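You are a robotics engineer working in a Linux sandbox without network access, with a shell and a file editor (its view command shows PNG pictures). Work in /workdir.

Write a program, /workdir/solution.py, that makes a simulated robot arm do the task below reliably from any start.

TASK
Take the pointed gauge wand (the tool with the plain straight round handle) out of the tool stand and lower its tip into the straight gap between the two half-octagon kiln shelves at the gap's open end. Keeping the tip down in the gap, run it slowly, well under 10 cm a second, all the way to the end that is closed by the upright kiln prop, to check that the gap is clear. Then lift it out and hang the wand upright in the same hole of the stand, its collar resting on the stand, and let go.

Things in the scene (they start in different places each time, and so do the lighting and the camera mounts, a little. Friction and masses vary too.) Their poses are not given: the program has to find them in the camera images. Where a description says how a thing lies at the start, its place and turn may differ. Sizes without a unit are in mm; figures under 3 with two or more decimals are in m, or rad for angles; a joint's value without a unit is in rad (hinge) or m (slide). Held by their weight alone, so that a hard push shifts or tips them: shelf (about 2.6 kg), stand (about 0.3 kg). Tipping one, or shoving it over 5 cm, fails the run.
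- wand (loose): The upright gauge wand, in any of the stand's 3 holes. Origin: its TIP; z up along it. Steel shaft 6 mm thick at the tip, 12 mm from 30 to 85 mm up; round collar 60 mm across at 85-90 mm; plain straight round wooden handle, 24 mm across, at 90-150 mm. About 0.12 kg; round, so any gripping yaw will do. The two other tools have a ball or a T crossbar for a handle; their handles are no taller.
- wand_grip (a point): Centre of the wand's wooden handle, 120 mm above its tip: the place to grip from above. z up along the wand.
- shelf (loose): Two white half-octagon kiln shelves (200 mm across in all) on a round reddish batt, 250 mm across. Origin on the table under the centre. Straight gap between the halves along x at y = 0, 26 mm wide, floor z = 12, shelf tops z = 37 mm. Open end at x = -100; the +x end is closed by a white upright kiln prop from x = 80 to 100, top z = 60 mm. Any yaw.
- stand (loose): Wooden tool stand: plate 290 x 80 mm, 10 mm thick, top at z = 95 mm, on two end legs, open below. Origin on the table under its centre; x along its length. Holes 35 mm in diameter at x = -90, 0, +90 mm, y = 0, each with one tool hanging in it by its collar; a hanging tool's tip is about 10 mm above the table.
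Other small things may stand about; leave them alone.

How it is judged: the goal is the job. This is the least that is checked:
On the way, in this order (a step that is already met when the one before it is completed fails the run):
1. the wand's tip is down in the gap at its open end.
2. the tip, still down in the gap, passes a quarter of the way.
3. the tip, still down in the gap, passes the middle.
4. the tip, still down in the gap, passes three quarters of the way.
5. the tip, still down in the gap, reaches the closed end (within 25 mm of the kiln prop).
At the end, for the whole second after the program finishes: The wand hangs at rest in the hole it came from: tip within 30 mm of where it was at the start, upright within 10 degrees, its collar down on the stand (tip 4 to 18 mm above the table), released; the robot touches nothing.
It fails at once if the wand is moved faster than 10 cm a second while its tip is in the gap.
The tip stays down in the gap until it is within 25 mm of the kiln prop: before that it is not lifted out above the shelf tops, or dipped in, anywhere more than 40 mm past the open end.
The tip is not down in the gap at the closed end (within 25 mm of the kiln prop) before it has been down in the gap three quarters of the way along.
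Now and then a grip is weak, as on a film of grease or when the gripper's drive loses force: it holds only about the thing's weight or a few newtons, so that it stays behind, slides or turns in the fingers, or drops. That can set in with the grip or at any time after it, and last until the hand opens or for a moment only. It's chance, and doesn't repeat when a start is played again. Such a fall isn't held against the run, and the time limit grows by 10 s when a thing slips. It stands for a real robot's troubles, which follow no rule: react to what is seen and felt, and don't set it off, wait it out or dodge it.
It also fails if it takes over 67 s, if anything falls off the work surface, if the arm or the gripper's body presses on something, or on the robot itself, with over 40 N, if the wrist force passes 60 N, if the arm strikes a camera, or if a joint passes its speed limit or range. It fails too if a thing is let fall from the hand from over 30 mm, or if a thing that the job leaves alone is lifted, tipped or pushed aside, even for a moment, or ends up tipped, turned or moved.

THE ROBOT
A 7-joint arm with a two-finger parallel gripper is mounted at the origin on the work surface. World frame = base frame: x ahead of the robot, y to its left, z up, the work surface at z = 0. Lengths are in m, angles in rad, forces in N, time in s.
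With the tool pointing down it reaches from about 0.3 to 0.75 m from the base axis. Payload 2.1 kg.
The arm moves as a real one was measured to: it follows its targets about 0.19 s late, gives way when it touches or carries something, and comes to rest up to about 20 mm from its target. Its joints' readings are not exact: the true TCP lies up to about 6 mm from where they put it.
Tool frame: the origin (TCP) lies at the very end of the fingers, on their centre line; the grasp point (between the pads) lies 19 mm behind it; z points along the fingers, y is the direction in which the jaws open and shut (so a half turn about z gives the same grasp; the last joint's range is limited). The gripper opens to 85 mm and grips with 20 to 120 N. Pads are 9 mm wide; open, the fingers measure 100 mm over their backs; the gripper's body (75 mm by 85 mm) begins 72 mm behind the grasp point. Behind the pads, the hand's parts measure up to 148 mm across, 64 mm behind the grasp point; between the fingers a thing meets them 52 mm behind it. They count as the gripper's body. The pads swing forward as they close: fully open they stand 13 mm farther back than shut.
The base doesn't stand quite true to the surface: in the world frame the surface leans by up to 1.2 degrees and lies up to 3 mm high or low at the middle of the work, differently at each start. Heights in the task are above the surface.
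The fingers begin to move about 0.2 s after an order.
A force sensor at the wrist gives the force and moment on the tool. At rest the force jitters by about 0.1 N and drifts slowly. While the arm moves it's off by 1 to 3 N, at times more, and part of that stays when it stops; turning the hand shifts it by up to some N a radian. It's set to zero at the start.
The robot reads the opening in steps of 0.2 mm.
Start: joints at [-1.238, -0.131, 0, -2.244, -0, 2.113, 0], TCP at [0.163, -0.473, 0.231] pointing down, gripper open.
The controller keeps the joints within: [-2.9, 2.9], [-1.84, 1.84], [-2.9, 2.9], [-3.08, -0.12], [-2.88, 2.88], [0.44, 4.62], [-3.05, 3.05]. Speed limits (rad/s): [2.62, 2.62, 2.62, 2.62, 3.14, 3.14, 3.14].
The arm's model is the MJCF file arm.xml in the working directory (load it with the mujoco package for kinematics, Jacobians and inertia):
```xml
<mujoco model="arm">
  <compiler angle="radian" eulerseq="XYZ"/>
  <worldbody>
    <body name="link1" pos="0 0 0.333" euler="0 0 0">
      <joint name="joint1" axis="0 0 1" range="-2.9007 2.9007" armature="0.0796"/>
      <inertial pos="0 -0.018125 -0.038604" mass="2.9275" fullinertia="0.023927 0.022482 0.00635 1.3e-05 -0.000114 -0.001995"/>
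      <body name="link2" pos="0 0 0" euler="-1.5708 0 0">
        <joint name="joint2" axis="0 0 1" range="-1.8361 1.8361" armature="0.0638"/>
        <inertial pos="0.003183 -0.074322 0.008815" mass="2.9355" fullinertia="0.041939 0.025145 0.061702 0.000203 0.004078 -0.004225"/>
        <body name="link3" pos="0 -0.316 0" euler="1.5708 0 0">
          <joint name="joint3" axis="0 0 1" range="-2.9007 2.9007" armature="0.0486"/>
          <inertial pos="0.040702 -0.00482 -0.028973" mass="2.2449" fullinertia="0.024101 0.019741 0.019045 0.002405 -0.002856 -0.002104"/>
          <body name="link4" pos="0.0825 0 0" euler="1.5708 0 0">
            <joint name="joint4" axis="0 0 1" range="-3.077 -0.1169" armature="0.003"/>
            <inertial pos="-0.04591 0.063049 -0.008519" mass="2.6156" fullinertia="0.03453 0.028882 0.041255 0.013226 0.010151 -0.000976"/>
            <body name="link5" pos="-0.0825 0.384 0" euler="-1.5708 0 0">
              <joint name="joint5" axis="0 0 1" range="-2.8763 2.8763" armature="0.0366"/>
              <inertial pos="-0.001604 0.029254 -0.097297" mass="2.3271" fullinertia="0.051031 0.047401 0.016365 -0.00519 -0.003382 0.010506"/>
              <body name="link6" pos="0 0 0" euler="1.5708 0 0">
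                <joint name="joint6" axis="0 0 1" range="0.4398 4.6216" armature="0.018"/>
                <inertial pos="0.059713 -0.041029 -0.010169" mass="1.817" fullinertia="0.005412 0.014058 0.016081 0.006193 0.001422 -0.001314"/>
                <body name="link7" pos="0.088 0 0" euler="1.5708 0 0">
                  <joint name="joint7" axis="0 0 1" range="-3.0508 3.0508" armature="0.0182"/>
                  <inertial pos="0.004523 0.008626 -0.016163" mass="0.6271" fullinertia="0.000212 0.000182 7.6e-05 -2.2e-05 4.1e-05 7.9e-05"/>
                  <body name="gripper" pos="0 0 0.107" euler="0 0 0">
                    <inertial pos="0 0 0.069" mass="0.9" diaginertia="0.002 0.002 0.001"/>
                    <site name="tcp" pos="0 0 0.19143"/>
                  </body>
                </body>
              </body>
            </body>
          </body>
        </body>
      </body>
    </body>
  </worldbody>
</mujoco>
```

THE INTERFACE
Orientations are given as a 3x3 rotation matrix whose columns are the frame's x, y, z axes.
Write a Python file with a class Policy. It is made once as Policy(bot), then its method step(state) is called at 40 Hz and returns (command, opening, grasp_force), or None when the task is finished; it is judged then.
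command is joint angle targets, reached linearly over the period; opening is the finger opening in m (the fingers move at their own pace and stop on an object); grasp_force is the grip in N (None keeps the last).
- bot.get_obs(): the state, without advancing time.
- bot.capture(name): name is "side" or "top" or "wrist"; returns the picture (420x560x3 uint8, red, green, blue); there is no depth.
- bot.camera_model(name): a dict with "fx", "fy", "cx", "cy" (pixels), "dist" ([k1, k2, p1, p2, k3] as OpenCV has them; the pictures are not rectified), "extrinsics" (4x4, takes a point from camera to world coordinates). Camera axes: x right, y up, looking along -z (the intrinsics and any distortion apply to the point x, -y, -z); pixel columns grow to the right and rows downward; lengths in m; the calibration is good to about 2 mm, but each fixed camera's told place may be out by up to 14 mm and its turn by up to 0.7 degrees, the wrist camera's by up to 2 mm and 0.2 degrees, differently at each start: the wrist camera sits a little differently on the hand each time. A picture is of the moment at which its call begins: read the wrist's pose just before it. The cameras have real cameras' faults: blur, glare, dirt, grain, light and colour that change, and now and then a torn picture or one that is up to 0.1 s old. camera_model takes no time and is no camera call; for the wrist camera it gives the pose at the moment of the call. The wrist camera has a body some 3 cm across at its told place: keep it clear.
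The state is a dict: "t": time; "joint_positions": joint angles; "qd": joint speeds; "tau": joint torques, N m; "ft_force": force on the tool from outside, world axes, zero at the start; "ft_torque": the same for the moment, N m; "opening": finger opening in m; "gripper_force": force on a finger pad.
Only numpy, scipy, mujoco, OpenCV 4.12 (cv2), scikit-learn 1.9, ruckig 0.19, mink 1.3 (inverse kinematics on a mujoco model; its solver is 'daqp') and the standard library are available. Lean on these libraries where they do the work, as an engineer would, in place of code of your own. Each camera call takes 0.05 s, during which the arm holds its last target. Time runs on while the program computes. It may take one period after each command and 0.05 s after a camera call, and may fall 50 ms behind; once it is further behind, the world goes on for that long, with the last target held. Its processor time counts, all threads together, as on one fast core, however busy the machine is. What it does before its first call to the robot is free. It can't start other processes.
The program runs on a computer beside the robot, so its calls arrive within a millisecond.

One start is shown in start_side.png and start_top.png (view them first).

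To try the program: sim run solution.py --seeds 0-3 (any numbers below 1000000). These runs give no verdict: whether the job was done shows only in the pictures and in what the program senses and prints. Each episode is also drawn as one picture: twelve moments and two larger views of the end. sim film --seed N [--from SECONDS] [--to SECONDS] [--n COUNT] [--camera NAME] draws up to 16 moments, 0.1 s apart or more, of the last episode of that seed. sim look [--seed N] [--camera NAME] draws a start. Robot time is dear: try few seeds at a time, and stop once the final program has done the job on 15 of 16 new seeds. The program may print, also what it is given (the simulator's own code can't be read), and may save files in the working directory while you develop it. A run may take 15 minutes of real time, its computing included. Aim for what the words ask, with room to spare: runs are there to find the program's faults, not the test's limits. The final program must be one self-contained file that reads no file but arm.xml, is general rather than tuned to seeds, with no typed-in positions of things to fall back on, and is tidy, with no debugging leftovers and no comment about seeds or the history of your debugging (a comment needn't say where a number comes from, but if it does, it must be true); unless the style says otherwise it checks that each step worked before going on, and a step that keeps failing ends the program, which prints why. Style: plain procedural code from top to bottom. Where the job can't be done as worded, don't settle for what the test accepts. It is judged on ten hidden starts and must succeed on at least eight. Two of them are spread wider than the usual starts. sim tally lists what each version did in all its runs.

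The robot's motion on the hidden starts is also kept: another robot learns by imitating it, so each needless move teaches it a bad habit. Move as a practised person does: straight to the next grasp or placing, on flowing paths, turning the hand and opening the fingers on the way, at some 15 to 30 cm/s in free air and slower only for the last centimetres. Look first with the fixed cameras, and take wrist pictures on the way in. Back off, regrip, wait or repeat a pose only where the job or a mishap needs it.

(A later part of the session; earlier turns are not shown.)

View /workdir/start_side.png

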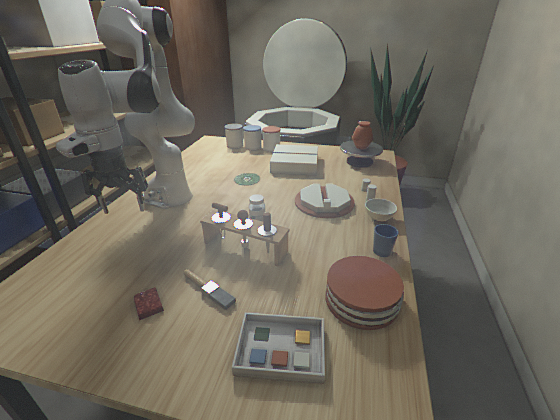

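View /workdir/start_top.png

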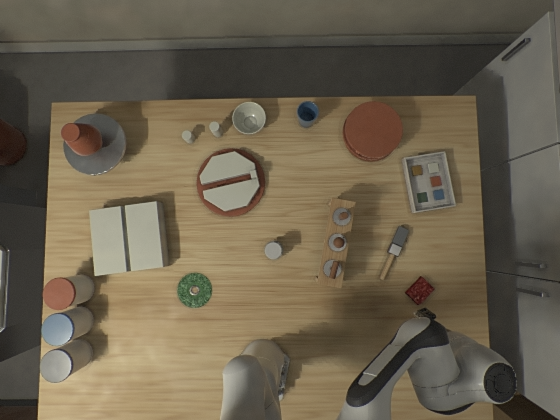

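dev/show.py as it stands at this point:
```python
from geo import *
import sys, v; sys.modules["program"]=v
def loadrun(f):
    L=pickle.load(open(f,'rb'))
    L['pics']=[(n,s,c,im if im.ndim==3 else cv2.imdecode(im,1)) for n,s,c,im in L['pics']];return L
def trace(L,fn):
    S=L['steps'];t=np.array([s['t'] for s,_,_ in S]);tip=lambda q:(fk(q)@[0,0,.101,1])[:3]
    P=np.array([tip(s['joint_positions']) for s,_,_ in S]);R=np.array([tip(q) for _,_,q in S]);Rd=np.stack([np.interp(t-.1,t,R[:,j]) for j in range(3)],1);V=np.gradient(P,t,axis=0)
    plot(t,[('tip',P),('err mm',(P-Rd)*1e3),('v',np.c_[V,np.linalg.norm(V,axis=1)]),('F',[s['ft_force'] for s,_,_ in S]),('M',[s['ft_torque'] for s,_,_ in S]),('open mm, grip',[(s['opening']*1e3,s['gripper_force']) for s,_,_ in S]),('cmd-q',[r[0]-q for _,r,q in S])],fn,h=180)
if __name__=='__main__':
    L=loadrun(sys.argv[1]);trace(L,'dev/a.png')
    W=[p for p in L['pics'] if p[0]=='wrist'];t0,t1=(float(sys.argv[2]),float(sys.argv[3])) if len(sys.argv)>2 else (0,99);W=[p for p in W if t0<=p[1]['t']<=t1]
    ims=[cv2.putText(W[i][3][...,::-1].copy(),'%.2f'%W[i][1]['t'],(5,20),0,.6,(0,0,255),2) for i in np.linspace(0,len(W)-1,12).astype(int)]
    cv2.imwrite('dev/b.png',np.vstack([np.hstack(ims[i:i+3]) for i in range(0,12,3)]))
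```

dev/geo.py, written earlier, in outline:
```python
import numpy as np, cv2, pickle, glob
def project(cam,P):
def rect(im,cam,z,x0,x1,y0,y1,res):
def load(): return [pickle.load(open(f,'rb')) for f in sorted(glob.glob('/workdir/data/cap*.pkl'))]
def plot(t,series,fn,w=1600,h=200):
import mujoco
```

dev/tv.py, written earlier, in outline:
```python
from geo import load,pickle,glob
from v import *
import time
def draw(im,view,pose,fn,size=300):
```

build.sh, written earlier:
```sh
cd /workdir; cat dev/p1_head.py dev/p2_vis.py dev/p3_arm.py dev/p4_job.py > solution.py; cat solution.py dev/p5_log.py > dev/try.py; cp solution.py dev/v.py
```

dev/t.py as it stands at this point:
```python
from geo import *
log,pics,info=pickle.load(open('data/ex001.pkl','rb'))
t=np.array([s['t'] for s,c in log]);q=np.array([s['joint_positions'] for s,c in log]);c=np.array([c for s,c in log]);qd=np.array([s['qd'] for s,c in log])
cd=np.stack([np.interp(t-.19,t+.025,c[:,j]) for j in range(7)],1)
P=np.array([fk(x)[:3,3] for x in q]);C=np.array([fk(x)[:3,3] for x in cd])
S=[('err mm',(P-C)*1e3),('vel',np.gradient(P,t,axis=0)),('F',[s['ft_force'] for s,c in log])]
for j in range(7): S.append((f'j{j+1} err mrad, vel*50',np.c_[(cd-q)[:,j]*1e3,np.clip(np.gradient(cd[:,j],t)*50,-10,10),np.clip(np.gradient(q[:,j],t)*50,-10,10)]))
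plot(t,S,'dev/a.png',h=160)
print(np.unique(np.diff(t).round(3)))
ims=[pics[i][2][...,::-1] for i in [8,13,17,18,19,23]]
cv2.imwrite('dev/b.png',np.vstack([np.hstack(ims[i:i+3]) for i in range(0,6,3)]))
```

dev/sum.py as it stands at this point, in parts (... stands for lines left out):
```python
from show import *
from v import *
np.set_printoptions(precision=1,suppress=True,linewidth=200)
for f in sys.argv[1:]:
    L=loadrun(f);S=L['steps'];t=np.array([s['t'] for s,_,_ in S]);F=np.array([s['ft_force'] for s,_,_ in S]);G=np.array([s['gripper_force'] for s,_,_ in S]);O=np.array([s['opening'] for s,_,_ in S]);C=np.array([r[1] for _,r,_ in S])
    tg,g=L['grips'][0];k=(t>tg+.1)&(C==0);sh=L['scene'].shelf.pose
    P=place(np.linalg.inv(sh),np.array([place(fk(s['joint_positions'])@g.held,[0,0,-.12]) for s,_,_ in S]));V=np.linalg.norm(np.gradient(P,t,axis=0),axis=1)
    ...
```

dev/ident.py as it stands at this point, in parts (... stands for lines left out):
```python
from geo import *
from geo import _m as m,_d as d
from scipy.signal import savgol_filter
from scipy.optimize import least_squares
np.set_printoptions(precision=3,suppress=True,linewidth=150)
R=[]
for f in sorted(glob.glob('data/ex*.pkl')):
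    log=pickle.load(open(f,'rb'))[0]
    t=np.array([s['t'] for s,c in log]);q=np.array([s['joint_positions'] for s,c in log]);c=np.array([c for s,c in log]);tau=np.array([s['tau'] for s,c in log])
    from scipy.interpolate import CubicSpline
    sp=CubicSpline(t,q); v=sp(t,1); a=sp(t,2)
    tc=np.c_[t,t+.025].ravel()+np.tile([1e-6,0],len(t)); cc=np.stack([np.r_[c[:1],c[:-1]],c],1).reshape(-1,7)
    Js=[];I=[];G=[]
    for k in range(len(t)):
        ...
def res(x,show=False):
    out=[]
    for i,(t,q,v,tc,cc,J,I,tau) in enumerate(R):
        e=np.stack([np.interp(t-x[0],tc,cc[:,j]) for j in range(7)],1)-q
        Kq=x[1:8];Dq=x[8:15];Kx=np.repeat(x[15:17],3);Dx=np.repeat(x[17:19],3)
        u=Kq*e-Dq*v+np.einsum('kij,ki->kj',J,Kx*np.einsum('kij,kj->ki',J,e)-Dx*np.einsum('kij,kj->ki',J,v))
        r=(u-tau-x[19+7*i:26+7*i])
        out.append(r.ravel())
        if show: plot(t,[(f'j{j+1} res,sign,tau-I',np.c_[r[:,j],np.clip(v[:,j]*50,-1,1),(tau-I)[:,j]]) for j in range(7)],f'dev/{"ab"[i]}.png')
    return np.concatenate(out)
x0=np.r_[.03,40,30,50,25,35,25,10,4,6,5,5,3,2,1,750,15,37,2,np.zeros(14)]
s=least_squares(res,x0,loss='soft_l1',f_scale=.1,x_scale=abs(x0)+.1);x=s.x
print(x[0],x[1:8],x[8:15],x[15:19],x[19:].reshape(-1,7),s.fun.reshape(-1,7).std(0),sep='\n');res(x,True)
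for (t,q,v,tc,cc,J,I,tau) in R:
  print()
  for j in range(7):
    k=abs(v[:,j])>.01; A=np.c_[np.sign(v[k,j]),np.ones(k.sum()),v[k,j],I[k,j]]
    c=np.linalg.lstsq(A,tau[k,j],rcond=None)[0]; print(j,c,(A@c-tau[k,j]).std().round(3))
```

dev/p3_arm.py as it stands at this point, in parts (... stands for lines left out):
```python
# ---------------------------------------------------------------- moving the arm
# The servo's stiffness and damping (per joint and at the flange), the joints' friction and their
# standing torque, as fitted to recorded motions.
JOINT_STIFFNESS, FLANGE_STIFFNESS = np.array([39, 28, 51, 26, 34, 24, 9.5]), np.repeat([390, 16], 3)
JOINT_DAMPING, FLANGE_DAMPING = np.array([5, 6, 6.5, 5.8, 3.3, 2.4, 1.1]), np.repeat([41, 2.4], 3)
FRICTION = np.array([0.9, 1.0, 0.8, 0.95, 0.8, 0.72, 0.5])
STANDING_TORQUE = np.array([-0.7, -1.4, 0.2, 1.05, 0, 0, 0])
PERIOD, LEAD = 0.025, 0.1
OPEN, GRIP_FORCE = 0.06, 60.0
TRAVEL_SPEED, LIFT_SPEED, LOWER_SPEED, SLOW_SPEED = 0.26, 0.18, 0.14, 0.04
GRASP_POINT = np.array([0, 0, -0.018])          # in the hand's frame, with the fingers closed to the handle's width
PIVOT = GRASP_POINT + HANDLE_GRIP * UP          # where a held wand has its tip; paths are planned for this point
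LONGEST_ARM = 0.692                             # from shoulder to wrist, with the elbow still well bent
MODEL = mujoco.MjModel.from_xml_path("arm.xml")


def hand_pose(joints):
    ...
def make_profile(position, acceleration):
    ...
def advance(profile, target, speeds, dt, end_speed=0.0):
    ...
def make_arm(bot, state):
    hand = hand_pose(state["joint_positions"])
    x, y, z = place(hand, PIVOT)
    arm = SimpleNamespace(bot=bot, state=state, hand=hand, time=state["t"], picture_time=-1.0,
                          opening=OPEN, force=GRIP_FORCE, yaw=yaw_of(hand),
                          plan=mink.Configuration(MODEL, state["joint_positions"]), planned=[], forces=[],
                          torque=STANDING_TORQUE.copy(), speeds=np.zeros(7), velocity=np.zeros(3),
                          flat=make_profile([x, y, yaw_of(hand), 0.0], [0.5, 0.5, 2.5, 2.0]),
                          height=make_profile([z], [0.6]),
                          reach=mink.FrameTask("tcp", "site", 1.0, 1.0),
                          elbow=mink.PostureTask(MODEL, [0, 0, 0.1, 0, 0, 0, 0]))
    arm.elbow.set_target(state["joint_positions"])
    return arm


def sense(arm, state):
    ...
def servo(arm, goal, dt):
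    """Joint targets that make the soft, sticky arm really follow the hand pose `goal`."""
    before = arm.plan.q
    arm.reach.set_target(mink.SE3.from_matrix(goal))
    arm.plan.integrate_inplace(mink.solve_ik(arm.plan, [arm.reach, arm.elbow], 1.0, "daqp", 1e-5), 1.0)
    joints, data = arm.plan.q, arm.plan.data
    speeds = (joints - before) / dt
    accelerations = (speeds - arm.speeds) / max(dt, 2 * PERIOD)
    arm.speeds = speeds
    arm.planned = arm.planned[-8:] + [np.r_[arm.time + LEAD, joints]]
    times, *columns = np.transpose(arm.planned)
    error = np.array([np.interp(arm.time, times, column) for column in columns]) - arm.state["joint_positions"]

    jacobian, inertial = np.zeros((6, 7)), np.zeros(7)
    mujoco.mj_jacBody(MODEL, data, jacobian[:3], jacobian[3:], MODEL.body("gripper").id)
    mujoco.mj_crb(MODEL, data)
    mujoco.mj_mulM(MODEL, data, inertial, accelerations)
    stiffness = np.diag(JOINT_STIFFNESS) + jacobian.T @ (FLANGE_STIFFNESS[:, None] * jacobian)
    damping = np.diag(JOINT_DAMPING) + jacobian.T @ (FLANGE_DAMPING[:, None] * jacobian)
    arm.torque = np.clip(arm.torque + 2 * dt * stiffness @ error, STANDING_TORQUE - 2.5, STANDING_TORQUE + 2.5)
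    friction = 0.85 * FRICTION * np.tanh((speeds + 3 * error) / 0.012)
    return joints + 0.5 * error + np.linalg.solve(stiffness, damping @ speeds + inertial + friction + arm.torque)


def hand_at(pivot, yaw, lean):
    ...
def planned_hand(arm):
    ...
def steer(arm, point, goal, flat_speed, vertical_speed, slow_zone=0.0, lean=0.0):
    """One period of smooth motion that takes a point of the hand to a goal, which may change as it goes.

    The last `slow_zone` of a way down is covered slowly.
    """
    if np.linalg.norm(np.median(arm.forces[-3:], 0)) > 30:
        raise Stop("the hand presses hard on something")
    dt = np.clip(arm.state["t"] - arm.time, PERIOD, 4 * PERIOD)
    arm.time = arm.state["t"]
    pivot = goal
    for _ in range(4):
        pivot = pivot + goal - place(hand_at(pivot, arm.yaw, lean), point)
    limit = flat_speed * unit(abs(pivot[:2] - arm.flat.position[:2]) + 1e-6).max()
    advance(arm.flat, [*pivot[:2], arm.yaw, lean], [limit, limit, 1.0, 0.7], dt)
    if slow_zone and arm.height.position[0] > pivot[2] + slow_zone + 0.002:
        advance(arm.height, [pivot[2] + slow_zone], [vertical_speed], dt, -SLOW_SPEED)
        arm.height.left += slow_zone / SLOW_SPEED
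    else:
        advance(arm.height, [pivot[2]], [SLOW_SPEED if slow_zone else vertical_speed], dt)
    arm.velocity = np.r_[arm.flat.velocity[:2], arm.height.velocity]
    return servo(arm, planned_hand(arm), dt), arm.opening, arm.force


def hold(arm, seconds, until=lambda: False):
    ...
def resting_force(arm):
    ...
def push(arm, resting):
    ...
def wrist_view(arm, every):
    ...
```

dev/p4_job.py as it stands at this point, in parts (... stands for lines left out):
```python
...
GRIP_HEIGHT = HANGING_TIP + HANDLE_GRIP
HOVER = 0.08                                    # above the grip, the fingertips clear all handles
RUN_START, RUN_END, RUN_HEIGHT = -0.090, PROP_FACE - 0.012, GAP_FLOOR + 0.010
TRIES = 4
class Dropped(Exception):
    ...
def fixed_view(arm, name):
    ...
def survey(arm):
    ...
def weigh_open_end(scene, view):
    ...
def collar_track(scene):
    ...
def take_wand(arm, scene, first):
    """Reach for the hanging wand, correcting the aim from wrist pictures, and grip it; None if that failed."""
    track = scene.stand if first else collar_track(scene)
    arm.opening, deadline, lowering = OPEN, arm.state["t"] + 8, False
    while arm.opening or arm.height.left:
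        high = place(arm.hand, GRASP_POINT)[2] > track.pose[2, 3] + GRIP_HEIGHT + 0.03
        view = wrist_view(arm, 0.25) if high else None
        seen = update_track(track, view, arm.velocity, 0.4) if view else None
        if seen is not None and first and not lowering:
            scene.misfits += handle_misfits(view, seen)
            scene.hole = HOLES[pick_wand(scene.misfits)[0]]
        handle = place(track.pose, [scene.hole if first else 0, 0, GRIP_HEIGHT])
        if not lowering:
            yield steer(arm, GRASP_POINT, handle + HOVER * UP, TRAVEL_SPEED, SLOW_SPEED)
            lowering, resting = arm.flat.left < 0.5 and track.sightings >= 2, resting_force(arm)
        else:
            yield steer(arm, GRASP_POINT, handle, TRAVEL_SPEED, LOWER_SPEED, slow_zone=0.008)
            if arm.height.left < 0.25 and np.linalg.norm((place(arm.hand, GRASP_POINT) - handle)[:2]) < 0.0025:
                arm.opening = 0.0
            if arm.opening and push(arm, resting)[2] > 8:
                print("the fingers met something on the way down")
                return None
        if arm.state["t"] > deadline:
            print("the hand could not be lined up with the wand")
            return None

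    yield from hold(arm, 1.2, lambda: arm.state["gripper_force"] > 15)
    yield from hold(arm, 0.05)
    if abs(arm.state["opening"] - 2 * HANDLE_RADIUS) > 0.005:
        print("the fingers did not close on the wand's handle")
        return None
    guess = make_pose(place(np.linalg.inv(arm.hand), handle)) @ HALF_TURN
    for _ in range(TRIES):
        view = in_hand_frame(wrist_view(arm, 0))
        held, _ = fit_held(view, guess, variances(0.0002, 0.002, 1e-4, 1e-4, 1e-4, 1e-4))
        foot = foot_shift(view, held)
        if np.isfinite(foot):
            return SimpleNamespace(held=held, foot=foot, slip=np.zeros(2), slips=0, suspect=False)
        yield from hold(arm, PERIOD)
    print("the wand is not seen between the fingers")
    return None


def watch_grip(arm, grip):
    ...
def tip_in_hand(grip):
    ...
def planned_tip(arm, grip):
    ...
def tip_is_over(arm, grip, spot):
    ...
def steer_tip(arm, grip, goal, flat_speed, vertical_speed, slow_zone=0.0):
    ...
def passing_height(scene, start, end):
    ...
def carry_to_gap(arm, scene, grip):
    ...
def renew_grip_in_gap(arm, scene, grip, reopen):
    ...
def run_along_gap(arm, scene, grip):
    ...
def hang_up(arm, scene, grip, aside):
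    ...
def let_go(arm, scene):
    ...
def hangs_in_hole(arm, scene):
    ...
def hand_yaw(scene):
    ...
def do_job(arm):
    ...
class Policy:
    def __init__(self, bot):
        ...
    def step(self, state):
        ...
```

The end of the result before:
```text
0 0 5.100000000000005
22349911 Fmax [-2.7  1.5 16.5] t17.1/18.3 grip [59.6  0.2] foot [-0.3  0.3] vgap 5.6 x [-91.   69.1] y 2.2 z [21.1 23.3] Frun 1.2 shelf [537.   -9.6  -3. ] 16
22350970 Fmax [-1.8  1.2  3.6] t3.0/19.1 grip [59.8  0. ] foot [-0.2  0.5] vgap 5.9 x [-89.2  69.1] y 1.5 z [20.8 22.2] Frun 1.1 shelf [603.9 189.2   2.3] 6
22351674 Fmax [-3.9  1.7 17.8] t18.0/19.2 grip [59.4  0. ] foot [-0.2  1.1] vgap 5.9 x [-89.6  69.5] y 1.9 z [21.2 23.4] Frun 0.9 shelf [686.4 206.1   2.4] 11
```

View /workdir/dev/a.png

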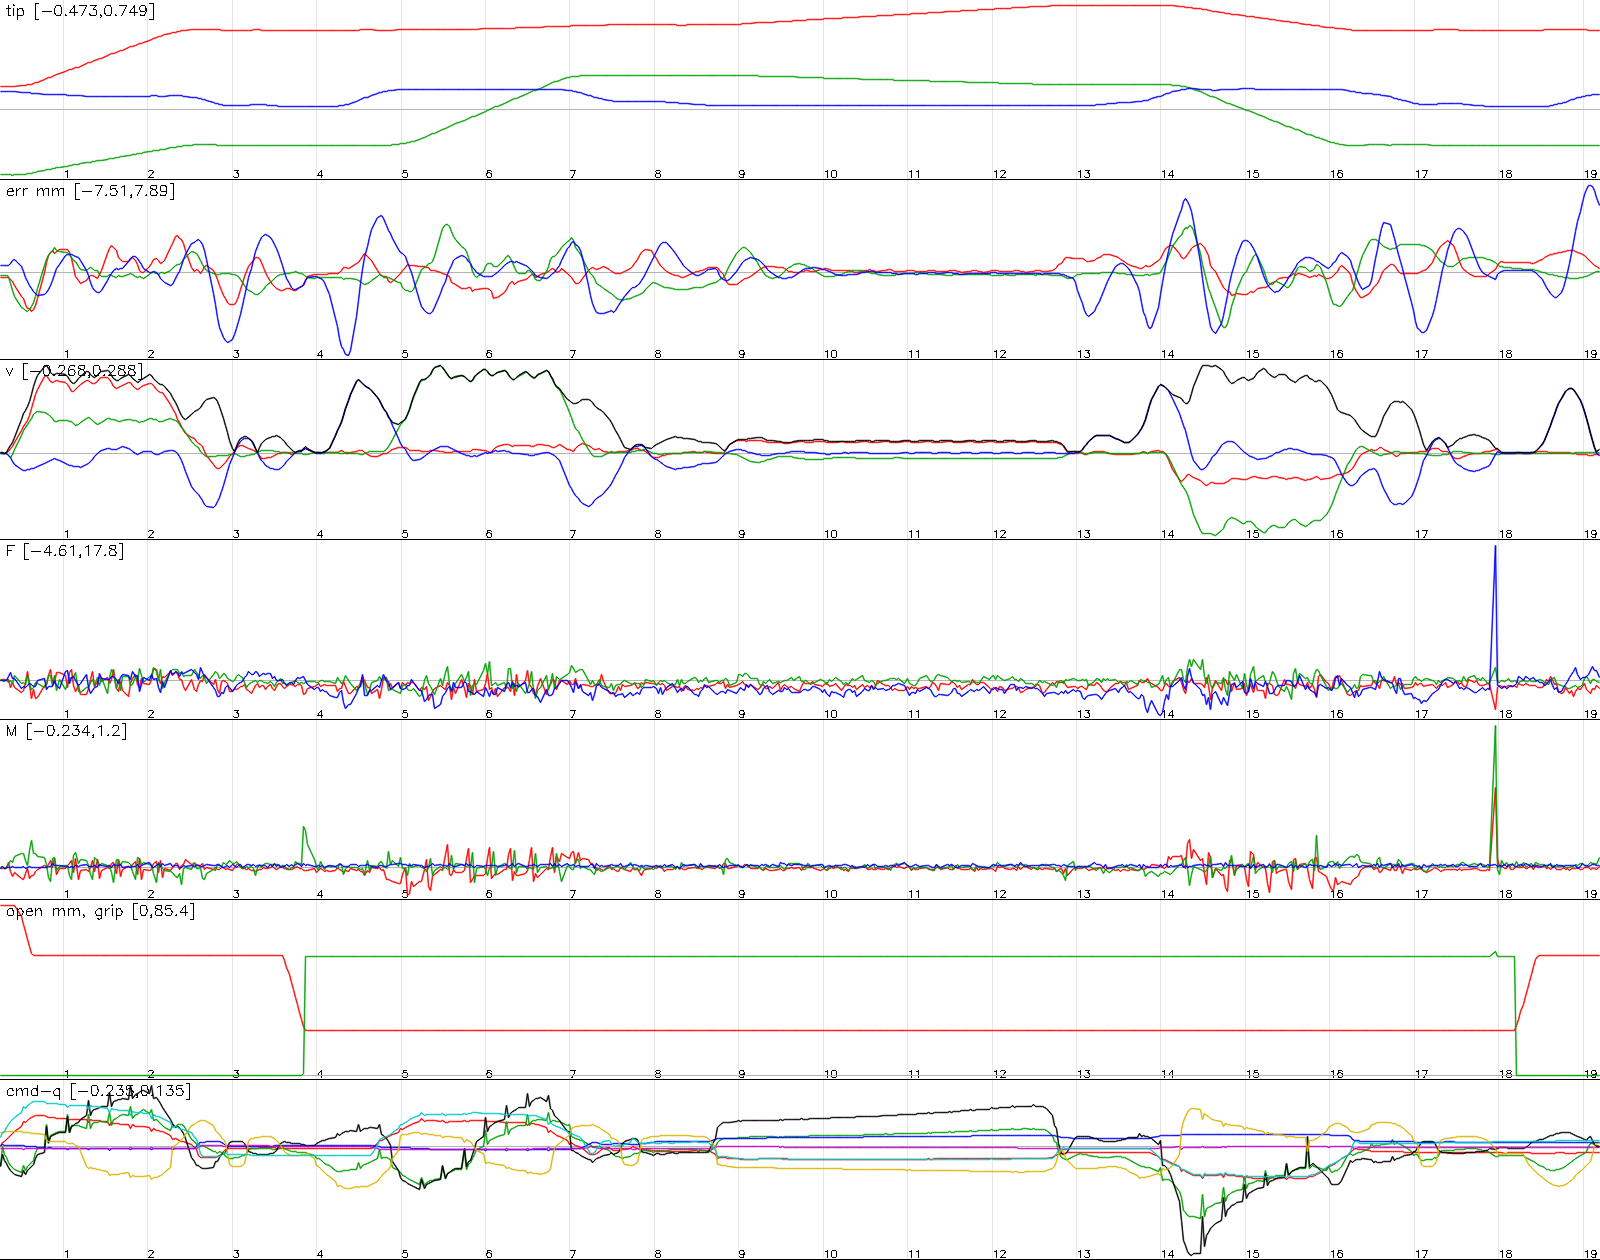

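```bash
cd /workdir; python - <<'E'
import sys;sys.path.insert(0,'dev')
from show import *
L=loadrun('data/run_22351674.pkl');S=L['steps'];t=np.array([s['t'] for s,_,_ in S]);z=np.array([fk(q)[2,3] for _,_,q in S]);za=np.array([fk(s['joint_positions'])[2,3] for s,_,_ in S])
plot(t,[('vz plan, actual',np.c_[np.gradient(z,t),np.gradient(za,t)])],'dev/a.png',h=400)
s=open('dev/ident.py').read()
s=s.replace("from geo import *","from show import *").replace("sorted(glob.glob('data/ex*.pkl'))","['data/run_22351674.pkl','data/run_22350970.pkl','data/run_22349911.pkl','data/run_22298058.pkl']").replace("log=pickle.load(open(f,'rb'))[0]","log=[(s,r[0]) for s,r,_ in loadrun(f)['steps']]").replace("np.zeros(14)","np.zeros(28)").replace(";res(x,True)","").replace("k=abs(v[:,j])>.01;","k=abs(v[:,j])>.01\n    if k.sum()<30: continue\n   ")
open('dev/ident2.py','w').write(s)
E
python dev/ident2.py
```

View /workdir/dev/a.png

```text
0.07590231063725411
[39.738 30.839 42.27  27.134 38.769 23.165  8.591]
[4.796 6.65  1.565 5.831 0.264 1.883 0.994]
[382.938  17.018  34.651   1.834]
[[-0.33  -0.078 -0.371  0.02  -0.01   0.041  0.02 ]
 [-0.207  0.223 -0.296  0.154  0.011  0.062  0.023]
 [-0.284 -0.212 -0.327 -0.04  -0.003  0.022  0.018]
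 [ 0.296 -0.181  0.135 -0.007 -0.004  0.027  0.022]]
[0.151 0.399 0.137 0.272 0.022 0.121 0.042]

0 [ 0.946 -0.136 -0.775  0.481] 1.063
1 [ 0.979 -2.516  1.099  0.787] 0.887
3 [ 0.83   1.399 -0.135  0.866] 0.61
5 [ 0.678 -0.048  0.572  0.643] 0.166
6 [ 0.536 -0.004  0.009  1.904] 0.023

0 [ 0.639 -0.268  0.125  0.536] 0.89
1 [ 1.379 -2.565 -1.018  0.849] 0.731
3 [0.8   1.19  0.452 0.88 ] 0.426
5 [ 0.759 -0.035 -0.03   0.688] 0.106
6 [ 0.538 -0.    -0.014  1.68 ] 0.029

0 [ 0.864 -0.255 -0.083  0.395] 0.917
1 [ 1.122 -2.195  0.386  0.857] 0.768
3 [ 0.881  1.392 -0.286  0.912] 0.439
5 [ 0.702 -0.04   0.305  0.691] 0.098
6 [ 0.538  0.    -0.007  1.874] 0.021

0 [ 0.847 -0.835  0.137  0.439] 0.942
1 [ 0.953 -2.008  0.704  0.882] 0.691
3 [0.755 1.19  0.168 0.897] 0.378
5 [ 0.756 -0.064  0.114  0.656] 0.081
6 [ 0.537 -0.002  0.003  1.92 ] 0.02
```

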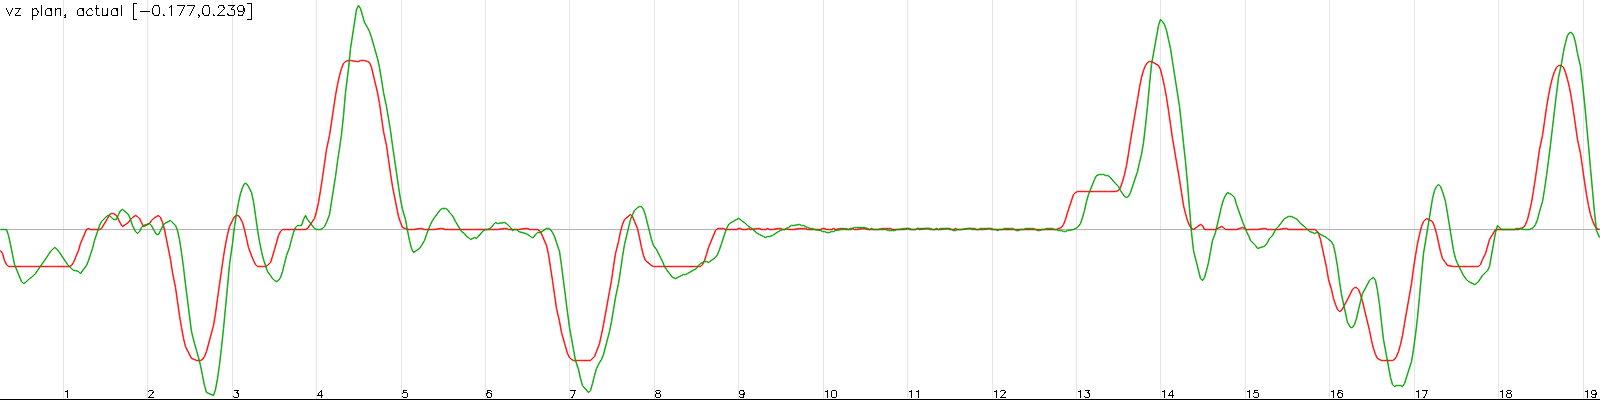

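```bash
cd /workdir; python - <<'E'
s=open('dev/p3_arm.py').read()
s=s.replace('''    accelerations = (speeds - arm.speeds) / max(dt, 2 * PERIOD)
    arm.speeds = speeds
    arm.planned = arm.planned[-8:] + [np.r_[arm.time + LEAD, joints]]
    times, *columns = np.transpose(arm.planned)
    error = np.array([np.interp(arm.time, times, column) for column in columns]) - arm.state["joint_positions"]
''','''    accelerations = 2 * (speeds - arm.speeds) / (dt + arm.dt)
    arm.speeds, arm.dt = speeds, dt
    arm.planned = arm.planned[-8:] + [np.r_[arm.time + LEAD, joints, speeds]]
    times, *columns = np.transpose(arm.planned)
    due = np.array([np.interp(arm.time, times, column) for column in columns])
    error, speed_error = due[:7] - arm.state["joint_positions"], due[7:] - arm.state["qd"]
''')
s=s.replace("speeds=np.zeros(7), velocity","speeds=np.zeros(7), dt=PERIOD, velocity")
s=s.replace("2 * dt * stiffness @ error","KI * dt * stiffness @ error").replace("    return joints + 0.5 * error + np.linalg.solve(stiffness, damping @ speeds + inertial + friction + arm.torque)","    torque = damping @ speeds + inertial + friction + arm.torque\n    return joints + KP * error + KD * speed_error + np.linalg.solve(stiffness, torque)")
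s=s.replace("PERIOD, LEAD = 0.025, 0.1\n","PERIOD, LEAD = 0.025, 0.1\nKP, KI, KD = 0.5, 2.0, 0.0\n")
s=s.replace("        advance(arm.height, [pivot[2]], [SLOW_SPEED if slow_zone else vertical_speed], dt)","        limit = max(SLOW_SPEED, -arm.height.velocity[0]) if slow_zone else vertical_speed\n        advance(arm.height, [pivot[2]], [limit], dt)")
s=s.replace("np.array([39, 28, 51, 26, 34, 24, 9.5]), np.repeat([390, 16], 3)","np.array([39, 30, 50, 26, 35, 24, 9.5]), np.repeat([385, 16], 3)").replace("np.array([5, 6, 6.5, 5.8, 3.3, 2.4, 1.1]), np.repeat([41, 2.4], 3)","np.array([5, 6.3, 6, 5.8, 3.3, 2.1, 1.0]), np.repeat([37, 2], 3)").replace("[0.9, 1.0, 0.8, 0.95, 0.8, 0.72, 0.5]","[0.85, 1.0, 0.8, 0.85, 0.8, 0.72, 0.54]").replace("[-0.7, -1.4, 0.2, 1.05, 0, 0, 0]","[-0.6, -1.6, 0.2, 1.1, 0, 0, 0]")
open('dev/p3_arm.py','w').write(s)
E
sh dev/build.sh; cat > dev/ctl2.py <<'E'
import v
from v import *
from geo import plot,fk
from multiprocessing import Pool
np.set_printoptions(precision=2,suppress=True,linewidth=150)
def trial(seed,kw,show=False):
    for k,x in kw.items(): setattr(v,k,x)
    rg=np.random.default_rng(seed);DEL=[.06,.08,.07][seed%3]
    m=mujoco.MjModel.from_xml_path('arm.xml');m.opt.gravity[:]=0;m.opt.timestep=.0025;m.dof_frictionloss[:]=FRICTION*rg.uniform(.8,1.2,7)
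    m.dof_solimp[:,:2]=[.99,.999];m.dof_solref[:,0]=.006;m.dof_armature[:]+=.01
    bias=STANDING_TORQUE+rg.normal(0,.3,7)*[1,1,1,1,.2,.2,.1]
    d=mujoco.MjData(m);d.qpos[:]=[-1.238,-.131,0,-2.244,0,2.113,0];mujoco.mj_forward(m,d)
    obs=lambda:dict(t=d.time,joint_positions=d.qpos.copy(),qd=d.qvel+rg.normal(0,.003,7),ft_force=np.zeros(3))
    arm=make_arm(None,obs());arm.yaw=-1.6;ct=[-1,0];cq=[d.qpos.copy()]*2;L=[];n=0;gb=m.body('gripper').id
    def adv(T):
        for _ in range(round(T/.0025)):
            k=min(np.searchsorted(ct,d.time-DEL),len(ct)-1);w=np.clip((d.time-DEL-ct[k-1])/(ct[k]-ct[k-1]),0,1);cmd=cq[k-1]*(1-w)+cq[k]*w
            J=np.zeros((6,7));mujoco.mj_jacBody(m,d,J[:3],J[3:],gb);e=cmd-d.qpos;d.qfrc_applied[:]=JOINT_STIFFNESS*e-JOINT_DAMPING*d.qvel+J.T@(FLANGE_STIFFNESS*(J@e)-FLANGE_DAMPING*(J@d.qvel))-bias;mujoco.mj_step(m,d)
    x=[.45,.68,.6][seed%3]
    for wi,(g,fs,vs,sz,h) in enumerate([([x,-.25,.09],.26,.04,0,0),([x,-.25,.01],.26,.14,.008,.5),([x,-.25,.14],.26,.18,0,0),([x+.08,.1,.14],.26,.18,0,0),([x+.08,.1,.022],.26,.14,.027,0),([x-.05,.18,.022],.04,.04,0,0),([x-.05,.18,.05],.04,.04,0,.3)]):
        done=None
        while done is None or d.time<done+h:
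            sense(arm,obs());cmd=steer(arm,PIVOT,np.array(g),fs,vs,sz)[0];t=d.time
            if done is None and arm.flat.left+arm.height.left==0: done=t
            L.append((t,wi,*place(arm.hand,PIVOT),*place(planned_hand(arm),PIVOT)))
            ct.extend([t+1e-6,t+.025]);cq.extend([cq[-1],cmd]);adv(.025);n+=1
            if n%8==0: adv(.05)
    L=np.array(L);t=L[:,0];P=L[:,2:5];R=np.stack([np.interp(t-v.LEAD,t,L[:,5+j]) for j in range(3)],1);V=np.gradient(P,t,axis=0);VR=np.gradient(R,t,axis=0);E=(P-R)*1e3
    if show: plot(t,[('err',E),('v',V),('vz',np.c_[VR[:,2],V[:,2]])],'dev/a.png',h=300)
    return [abs(E).max(),np.sqrt((E**2).mean()),abs(E[L[:,1]==1][-16:]).max(),abs(E[L[:,1]==5]).max(),np.sqrt(((V-VR)**2).mean())*1e3,np.linalg.norm(V[L[:,1]>=5],axis=1).max()*100]
def f(kw): return kw,np.array([trial(s,kw) for s in range(3)]).mean(0)
if __name__=='__main__':
  for kw,r in Pool(4).map(f,[dict(KP=a,KD=b,KI=c,LEAD=l) for a,b,c in [(.5,0,2),(.2,0,1),(.5,.05,2),(.5,.1,2),(.3,.08,1),(.8,.1,2),(.5,.08,1)] for l in(.1,.12)]): print(kw,r)
E
OMP_NUM_THREADS=1 python dev/ctl2.py
```

```text
{'KP': 0.5, 'KD': 0, 'KI': 2, 'LEAD': 0.1} [4.2  0.89 1.28 1.88 6.1  5.26]
{'KP': 0.5, 'KD': 0, 'KI': 2, 'LEAD': 0.12} [4.32 0.98 0.74 2.51 5.61 5.27]
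{'KP': 0.2, 'KD': 0, 'KI': 1, 'LEAD': 0.1} [4.44 1.04 1.23 1.51 5.68 4.9 ]
{'KP': 0.2, 'KD': 0, 'KI': 1, 'LEAD': 0.12} [5.08 1.18 1.09 1.74 5.39 5.02]
{'KP': 0.5, 'KD': 0.05, 'KI': 2, 'LEAD': 0.1} [3.89 0.85 0.77 1.66 6.16 5.17]
{'KP': 0.5, 'KD': 0.05, 'KI': 2, 'LEAD': 0.12} [3.96 0.91 0.72 2.03 5.58 5.17]
{'KP': 0.5, 'KD': 0.1, 'KI': 2, 'LEAD': 0.1} [3.73 0.9  0.68 1.41 9.01 5.55]
{'KP': 0.5, 'KD': 0.1, 'KI': 2, 'LEAD': 0.12} [4.14 0.97 1.03 1.57 8.83 5.44]
{'KP': 0.3, 'KD': 0.08, 'KI': 1, 'LEAD': 0.1} [3.69 0.96 0.99 1.35 6.78 4.98]
{'KP': 0.3, 'KD': 0.08, 'KI': 1, 'LEAD': 0.12} [4.35 1.06 1.23 1.14 6.39 4.82]
{'KP': 0.8, 'KD': 0.1, 'KI': 2, 'LEAD': 0.1} [ 3.74  0.85  0.91  1.24 10.16  5.64]
{'KP': 0.8, 'KD': 0.1, 'KI': 2, 'LEAD': 0.12} [ 4.19  0.91  0.97  1.52 10.13  5.6 ]
{'KP': 0.5, 'KD': 0.08, 'KI': 1, 'LEAD': 0.1} [3.5  0.88 1.   1.26 7.07 5.08]
{'KP': 0.5, 'KD': 0.08, 'KI': 1, 'LEAD': 0.12} [3.97 0.97 1.19 1.12 6.62 4.86]
```

```bash
cd /workdir; python - <<'E'
s=open('dev/p3_arm.py').read()
s=s.replace("PERIOD, LEAD = 0.025, 0.1\nKP, KI, KD = 0.5, 2.0, 0.0\n","PERIOD, LEAD = 0.025, 0.11                      # the arm is where the plan was LEAD seconds ago\nKP, KI, KD = 0.5, 1.5, 0.05                     # feedback on the joints' errors\n")
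open('dev/p3_arm.py','w').write(s)
E
sh dev/build.sh; cat > dev/p6_fault.py <<'E'

# development only: loosen the fingers for a moment to exercise the slip handling
import os
_P2=Policy
FAULTS=%s
class Policy(_P2):
    def __init__(s,bot):
        _P2.__init__(s,bot); s.faults=list(FAULTS); s.left=0; s.phase=None; s.t0=0
    def step(s,st):
        r=_P2.step(s,st)
        if r is None: return r
        g=s.job; names=[]
        while g is not None: names.append(g.gi_code.co_name); g=g.gi_yieldfrom
        ph=names[2] if len(names)>2 and names[2]!='hold' else names[1]
        if ph!=s.phase: s.phase=ph; s.t0=st['t']; print('  [%%.1f %%s]'%%(st['t'],ph))
        if s.faults and ph==s.faults[0][0] and st['t']-s.t0>=s.faults[0][1]:
            s.left,s.o=s.faults.pop(0)[2:]; print('  fault at %%.2f'%%st['t'])
        if r[1]>0: s.left=0
        if s.left>0: s.left-=1; return r[0],s.o,r[2]
        return r
E
mk(){ (cat dev/try.py; python -c "print(open('dev/p6_fault.py').read()%'''$2''')") > dev/$1.py; }
mk fa "[('carry_to_gap',0,999,.026),('carry_to_gap',1.4,2,.0245)]"
mk fb "[('run_along_gap',1.5,3,.025),('run_along_gap',1.0,3,.025),('hang_up',2.0,2,.0245)]"
sim run dev/fa.py --seeds 28 | grep -v drawn; sim run dev/fb.py --seeds 40,41 | grep -v drawn
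```

```text
seed 28: ran (35.78 s, 0.25 s of it while the program computed)
  peaks (forces smoothed over 0.04 s; joint_speed as a share of its limit): {'wrist_N': 7.34, 'joint_speed': 0.42}
  printed:
      [0.0 take_wand]
    grip t=4.0 (array([  0.3,   2.1, -16.6]), -3.6) 0.02204 sight 7 lead 1.5 True
      [3.9 carry_to_gap]
      fault at 3.92
    4.5 s: the wand has slid 43 mm and turned 3 degrees in the fingers
      [4.5 hang_up]
      [6.3 let_go]
      [7.3 take_wand]
    grip t=9.7 (array([  0.2,   0.2, -16.7]), -0.2) 0.022344000000000003 sight 7 lead 1.5 True
      [9.7 carry_to_gap]
      fault at 11.05
    11.8 s: the wand has slid 7 mm and turned 1 degrees in the fingers
      [11.7 hang_up]
      [15.8 let_go]
      [17.1 take_wand]
    grip t=19.4 (array([ -0.4,  -0. , -16.5]), -0.2) 0.022344000000000003 sight 7 lead 1.5 True
      [19.4 carry_to_gap]
      [23.9 run_along_gap]
      [28.1 hang_up]
      [33.1 let_go]
    The gap is clear and the wand hangs in its hole again.
    /workdir/data/run_22407757.pkl
1 run
seed 40: ran (20.97 s, 0.19 s of it while the program computed)
  peaks (forces smoothed over 0.04 s; joint_speed as a share of its limit): {'wrist_N': 6.71, 'joint_speed': 0.25}
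  printed:
      [0.0 take_wand]
    grip t=3.9 (array([  0.3,   0.8, -16.7]), -2.9) 0.022344000000000003 sight 9 lead 2.8 True
      [3.8 carry_to_gap]
      [8.1 run_along_gap]
      fault at 9.64
      fault at 9.67
    10.2 s: the wand has slid 6 mm and turned 3 degrees in the fingers
      [10.1 renew_grip_in_gap]
      [12.0 run_along_gap]
      [14.1 hang_up]
      fault at 16.14
      [18.3 let_go]
    The gap is clear and the wand hangs in its hole again.
    /workdir/data/run_22429788.pkl
seed 41: ran (21.66 s, 0.18 s of it while the program computed)
  peaks (forces smoothed over 0.04 s; joint_speed as a share of its limit): {'wrist_N': 7.35, 'joint_speed': 0.47}
  printed:
      [0.0 take_wand]
    grip t=3.9 (array([ -0.8,  -1.7, -16.9]), -0.5) 0.022344000000000003 sight 7 lead 4.5 True
      [3.8 carry_to_gap]
      [7.9 run_along_gap]
      fault at 9.44
      fault at 9.47
    10.0 s: the wand has slid 10 mm and turned 0 degrees in the fingers
      [9.9 renew_grip_in_gap]
      [11.8 run_along_gap]
      [14.1 hang_up]
      fault at 16.14
      [19.0 let_go]
    The gap is clear and the wand hangs in its hole again.
    /workdir/data/run_22431062.pkl
2 run
```

```bash
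cd /workdir; cat > dev/rs.py <<'E'
from show import *
from tv import *
A=[]
for f in sys.argv[1:]:
    L=loadrun(f);I=L['info'];tg,g=L['grips'][0];print(f,I['hole'],g.foot);st=make_track(I['st'],stand_outline,'warmth',variances(.012,.012,.005,.008,.008,.04))
    for n,s,cam,im in L['pics']:
        if n!='wrist' or s['t']>tg: continue
        v=make_view(im,cam,fk(s['joint_positions']),s['opening']);vel=(fk(s['joint_positions']+1e-3*s['qd'])[:3,3]-v.hand[:3,3])*1e3
        h=lambda p:(place(p,[I['hole'],0,.13])*1e3).round(1)
        ch,_,q=fit_track(v,st,variances(.02,.02,.006,.005,.005,.04),20);a=nudge(st.pose,ch);r=update_track(st,v,vel,.4)
        print(round(s['t'],2),vel.round(2),round(q,2),h(a),r is not None,h(st.pose),np.degrees(st.pose[:2,2]).round(1),(place(v.hand,GRASP_POINT)*1e3).round(1))
        if s['t']>tg-1.9: A.append(draw(im,v,st.pose,stand_outline,450))
grid(A,4,'dev/a.png')
E
python dev/rs.py data/run_22407757.pkl data/run_22429788.pkl
```

View /workdir/dev/a.png

```text
data/run_22407757.pkl 0.0 0.6039442829787731
0.23 [0. 0. 0.] 0.25 [ 561.7 -221.9  124.9] False [ 554.9 -209.5  130. ] [0. 0.] [ 163.3 -472.3  247.1]
0.5 [ 0.07  0.06 -0.06] 0.29 [ 560.1 -222.2  126.7] False [ 554.9 -209.5  130. ] [0. 0.] [ 167.5 -470.3  242.8]
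0.75 [ 0.2   0.14 -0.04] 0.32 [ 559.2 -221.4  128.9] False [ 554.9 -209.5  130. ] [0. 0.] [ 200.3 -444.   232.3]
1.0 [ 0.22  0.14 -0.04] 0.37 [ 559.2 -228.7  132.6] False [ 554.9 -209.5  130. ] [0. 0.] [ 253.9 -409.   222.9]
1.25 [ 0.23  0.13 -0.04] 0.4 [ 555.6 -228.3  139.5] True [ 561.6 -224.8  137.4] [-0.2 -0.1] [ 307.5 -376.1  213.7]
1.5 [0.23 0.12 0.02] 0.4 [ 560.  -227.7  131.1] True [ 562.9 -223.7  136.5] [0.2 0. ] [ 363.9 -346.8  212.7]
1.75 [0.23 0.12 0.  ] 0.48 [ 560.7 -228.5  133.5] True [ 562.3 -224.9  136.3] [0.4 0.1] [ 419.5 -317.2  212.7]
2.0 [0.22 0.13 0.01] 0.6 [ 559.4 -226.4  133.9] True [ 562.6 -224.9  135.6] [0.4 0.1] [ 474.  -287.3  213.7]
2.25 [ 0.19  0.13 -0.  ] 0.66 [ 566.6 -223.2  133.3] True [ 563.6 -224.5  135.1] [0.4 0.2] [ 525.2 -257.1  214. ]
2.5 [ 0.07  0.06 -0.13] 0.66 [ 564.6 -222.5  126.4] True [ 560.4 -226.3  134.8] [0.5 0.2] [ 555.8 -230.5  201.5]
2.75 [ 0.    0.   -0.13] 0.52 [ 559.2 -226.5  133.9] True [ 559.6 -226.6  134.9] [0.5 0.3] [ 561.3 -226.3  165.6]
3.92 [-0.01  0.   -0.01] 0.45 [ 559.9 -226.3  134.6] True [ 559.8 -226.5  134.8] [0.5 0.3] [ 560.7 -225.5  135.7]
data/run_22429788.pkl 0.09 -1.4170111082494259
0.22 [-0. -0.  0.] 0.37 [ 585.3 -259.2  126.9] False [ 564.9 -258.2  130. ] [ 0. -0.] [ 163.3 -472.3  247.1]
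0.47 [ 0.05  0.03 -0.05] 0.36 [ 586.1 -256.9  125.8] False [ 564.9 -258.2  130. ] [ 0. -0.] [ 165.9 -471.8  244.2]
0.72 [ 0.19  0.11 -0.04] 0.37 [ 599.4 -259.2  125.6] False [ 564.9 -258.2  130. ] [ 0. -0.] [ 195.5 -454.6  233.2]
0.97 [ 0.24  0.11 -0.03] 0.38 [ 601.5 -259.5  123.8] True [ 588.4 -258.4  127.6] [ 0.1 -0.1] [ 250.9 -426.2  224.4]
1.24 [ 0.25  0.11 -0.04] 0.44 [ 586.3 -252.4  127.3] True [ 587.5 -255.   128.6] [ 0.3 -0. ] [ 313.5 -396.3  213. ]
1.49 [0.24 0.11 0.02] 0.48 [ 585.1 -253.3  127.3] True [ 587.4 -253.7  128.6] [0.6 0. ] [ 371.6 -370.8  208.9]
1.74 [0.23 0.11 0.  ] 0.67 [ 584.6 -254.   128.2] True [ 586.8 -253.4  128.6] [0.7 0. ] [ 428.8 -343.8  209.8]
1.99 [0.23 0.11 0.  ] 0.66 [ 583.5 -254.5  128.8] True [ 586.2 -253.4  128.7] [0.7 0. ] [ 484.8 -316.6  209.4]
2.27 [0.21 0.12 0.  ] 0.63 [ 582.2 -254.2  130.7] True [ 585.3 -253.5  129.1] [0.7 0. ] [ 544.  -286.5  209.1]
2.52 [ 0.06  0.08 -0.12] 0.53 [ 587.3 -248.3  126.7] True [ 586.2 -252.   129.2] [0.7 0.1] [ 577.2 -260.9  198.9]
2.77 [ 0.    0.   -0.14] 0.53 [ 582.8 -253.3  133.8] True [ 584.1 -253.   129.6] [ 0.7 -0. ] [ 582.5 -255.6  163.3]
3.82 [-0.    0.   -0.01] 0.34 [ 579.5 -264.6  126.7] False [ 584.1 -253.   129.6] [ 0.7 -0. ] [ 585.2 -251.9  131. ]
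```

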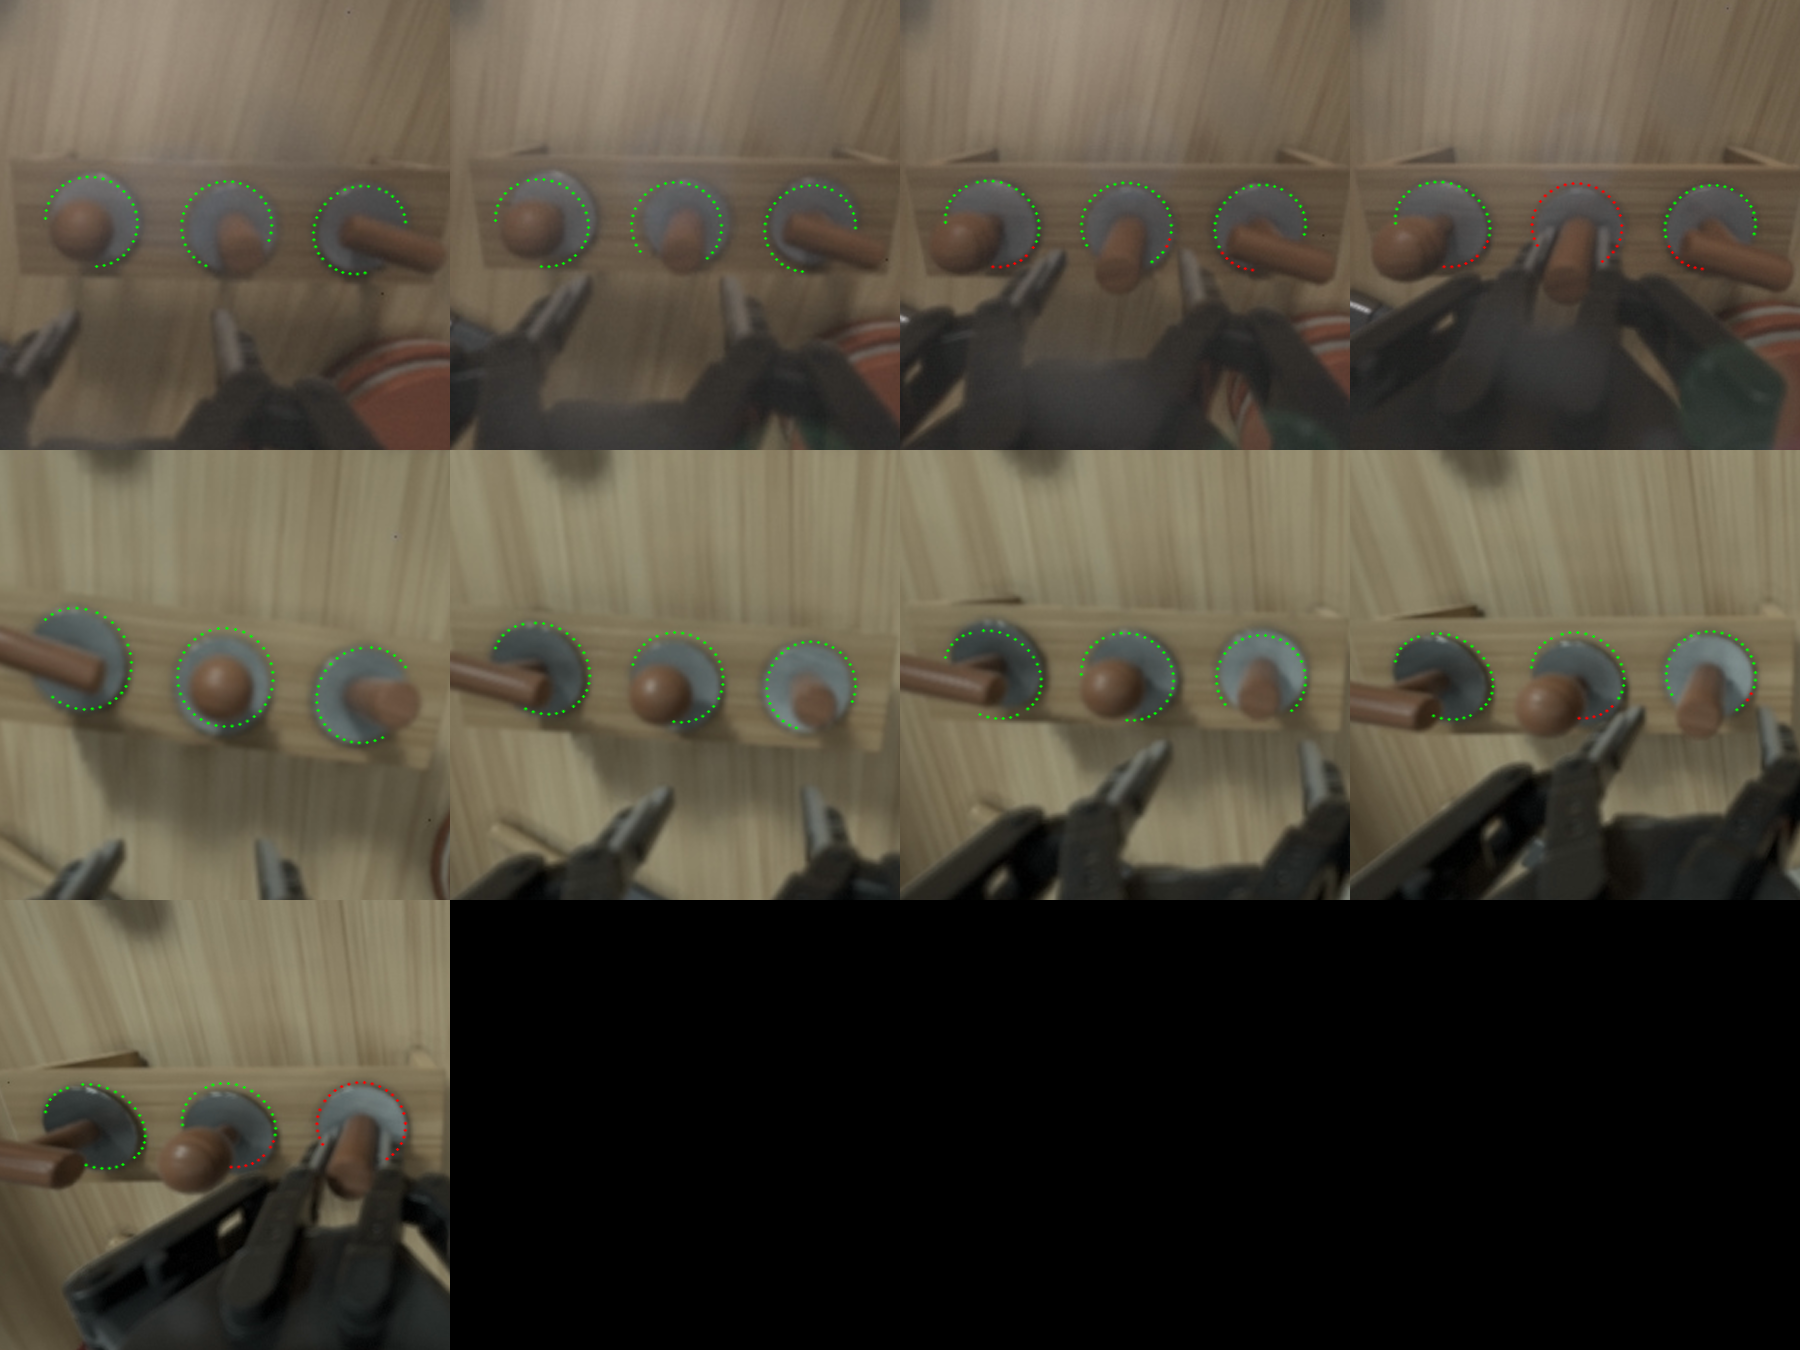

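```bash
cd /workdir; sed -i 's/view = wrist_view(arm, 0.25) if high else None/view = wrist_view(arm, 0.14 if lowering else 0.25) if high else None/; s/GRIP_HEIGHT + 0.03$/GRIP_HEIGHT + 0.02/' dev/p4_job.py; sh dev/build.sh
sed -i "s/if s.left>0: s.left-=1; return/if s.left>0 and s.left%%20==0: print('   grip',round(st['gripper_force'],2),st['opening'])\n        if s.left>0: s.left-=1; return/" dev/p6_fault.py
mk(){ (cat dev/try.py; python -c "print(open('dev/p6_fault.py').read()%'''$2''')") > dev/$1.py; }
mk fc "[('run_along_gap',1.5,3,.025),('renew_grip_in_gap',1.2,3,.025)]"
mk fd "[('run_along_gap',1.5,999,.0238)]"
sim run dev/fc.py --seeds 42,43 | grep -v drawn; sim run dev/fd.py --seeds 44 | grep -v drawn
```

```text
seed 42: ran (20.71 s, 0.18 s of it while the program computed)
  peaks (forces smoothed over 0.04 s; joint_speed as a share of its limit): {'wrist_N': 8.75, 'joint_speed': 0.24}
  printed:
      [0.0 take_wand]
    grip t=3.1 (array([ -0.1,  -0.2, -17.1]), -0.4) 0.022344000000000003 sight 9 lead 1.2 True
      [3.0 carry_to_gap]
      [6.9 run_along_gap]
      fault at 8.41
    9.0 s: the wand has slid 7 mm and turned 3 degrees in the fingers
      [8.9 renew_grip_in_gap]
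      fault at 10.13
      [10.7 run_along_gap]
      [13.2 hang_up]
      [18.1 let_go]
    The gap is clear and the wand hangs in its hole again.
    /workdir/data/run_22458840.pkl
seed 43: ran (20.47 s, 0.19 s of it while the program computed)
  peaks (forces smoothed over 0.04 s; joint_speed as a share of its limit): {'wrist_N': 8.15, 'joint_speed': 0.3}
  printed:
      [0.0 take_wand]
    grip t=3.4 (array([ -0.3,  -1.4, -16.7]), -0.3) 0.022344000000000003 sight 10 lead 1.9 True
      [3.4 carry_to_gap]
      [7.2 run_along_gap]
      fault at 8.73
    9.2 s: the wand has slid 8 mm and turned -2 degrees in the fingers
      [9.2 renew_grip_in_gap]
      fault at 10.38
      [11.0 run_along_gap]
      [13.2 hang_up]
      [17.8 let_go]
    The gap is clear and the wand hangs in its hole again.
    /workdir/data/run_22457586.pkl
2 run
seed 44: ran (18.88 s, 0.21 s of it while the program computed)
  peaks (forces smoothed over 0.04 s; joint_speed as a share of its limit): {'wrist_N': 5.4, 'joint_speed': 0.28}
  printed:
      [0.0 take_wand]
    grip t=4.1 (array([ -0.6,  -0.4, -16.6]), 0.8) 0.022192 sight 9 lead 2.3 True
      [4.0 carry_to_gap]
      [7.9 run_along_gap]
      fault at 9.37
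       grip 4.36 0.023864
       grip 4.36 0.023864
       grip 4.36 0.023864
       grip 4.36 0.023864
      [12.1 hang_up]
       grip 4.36 0.023864
       grip 4.34 0.023864
       grip 4.34 0.023864
       grip 4.21 0.023864
       grip 4.2 0.023864
       grip 4.2 0.023864
       grip 4.2 0.023864
      [16.2 let_go]
    The gap is clear and the wand hangs in its hole again.
    /workdir/data/run_22475632.pkl
1 run
```

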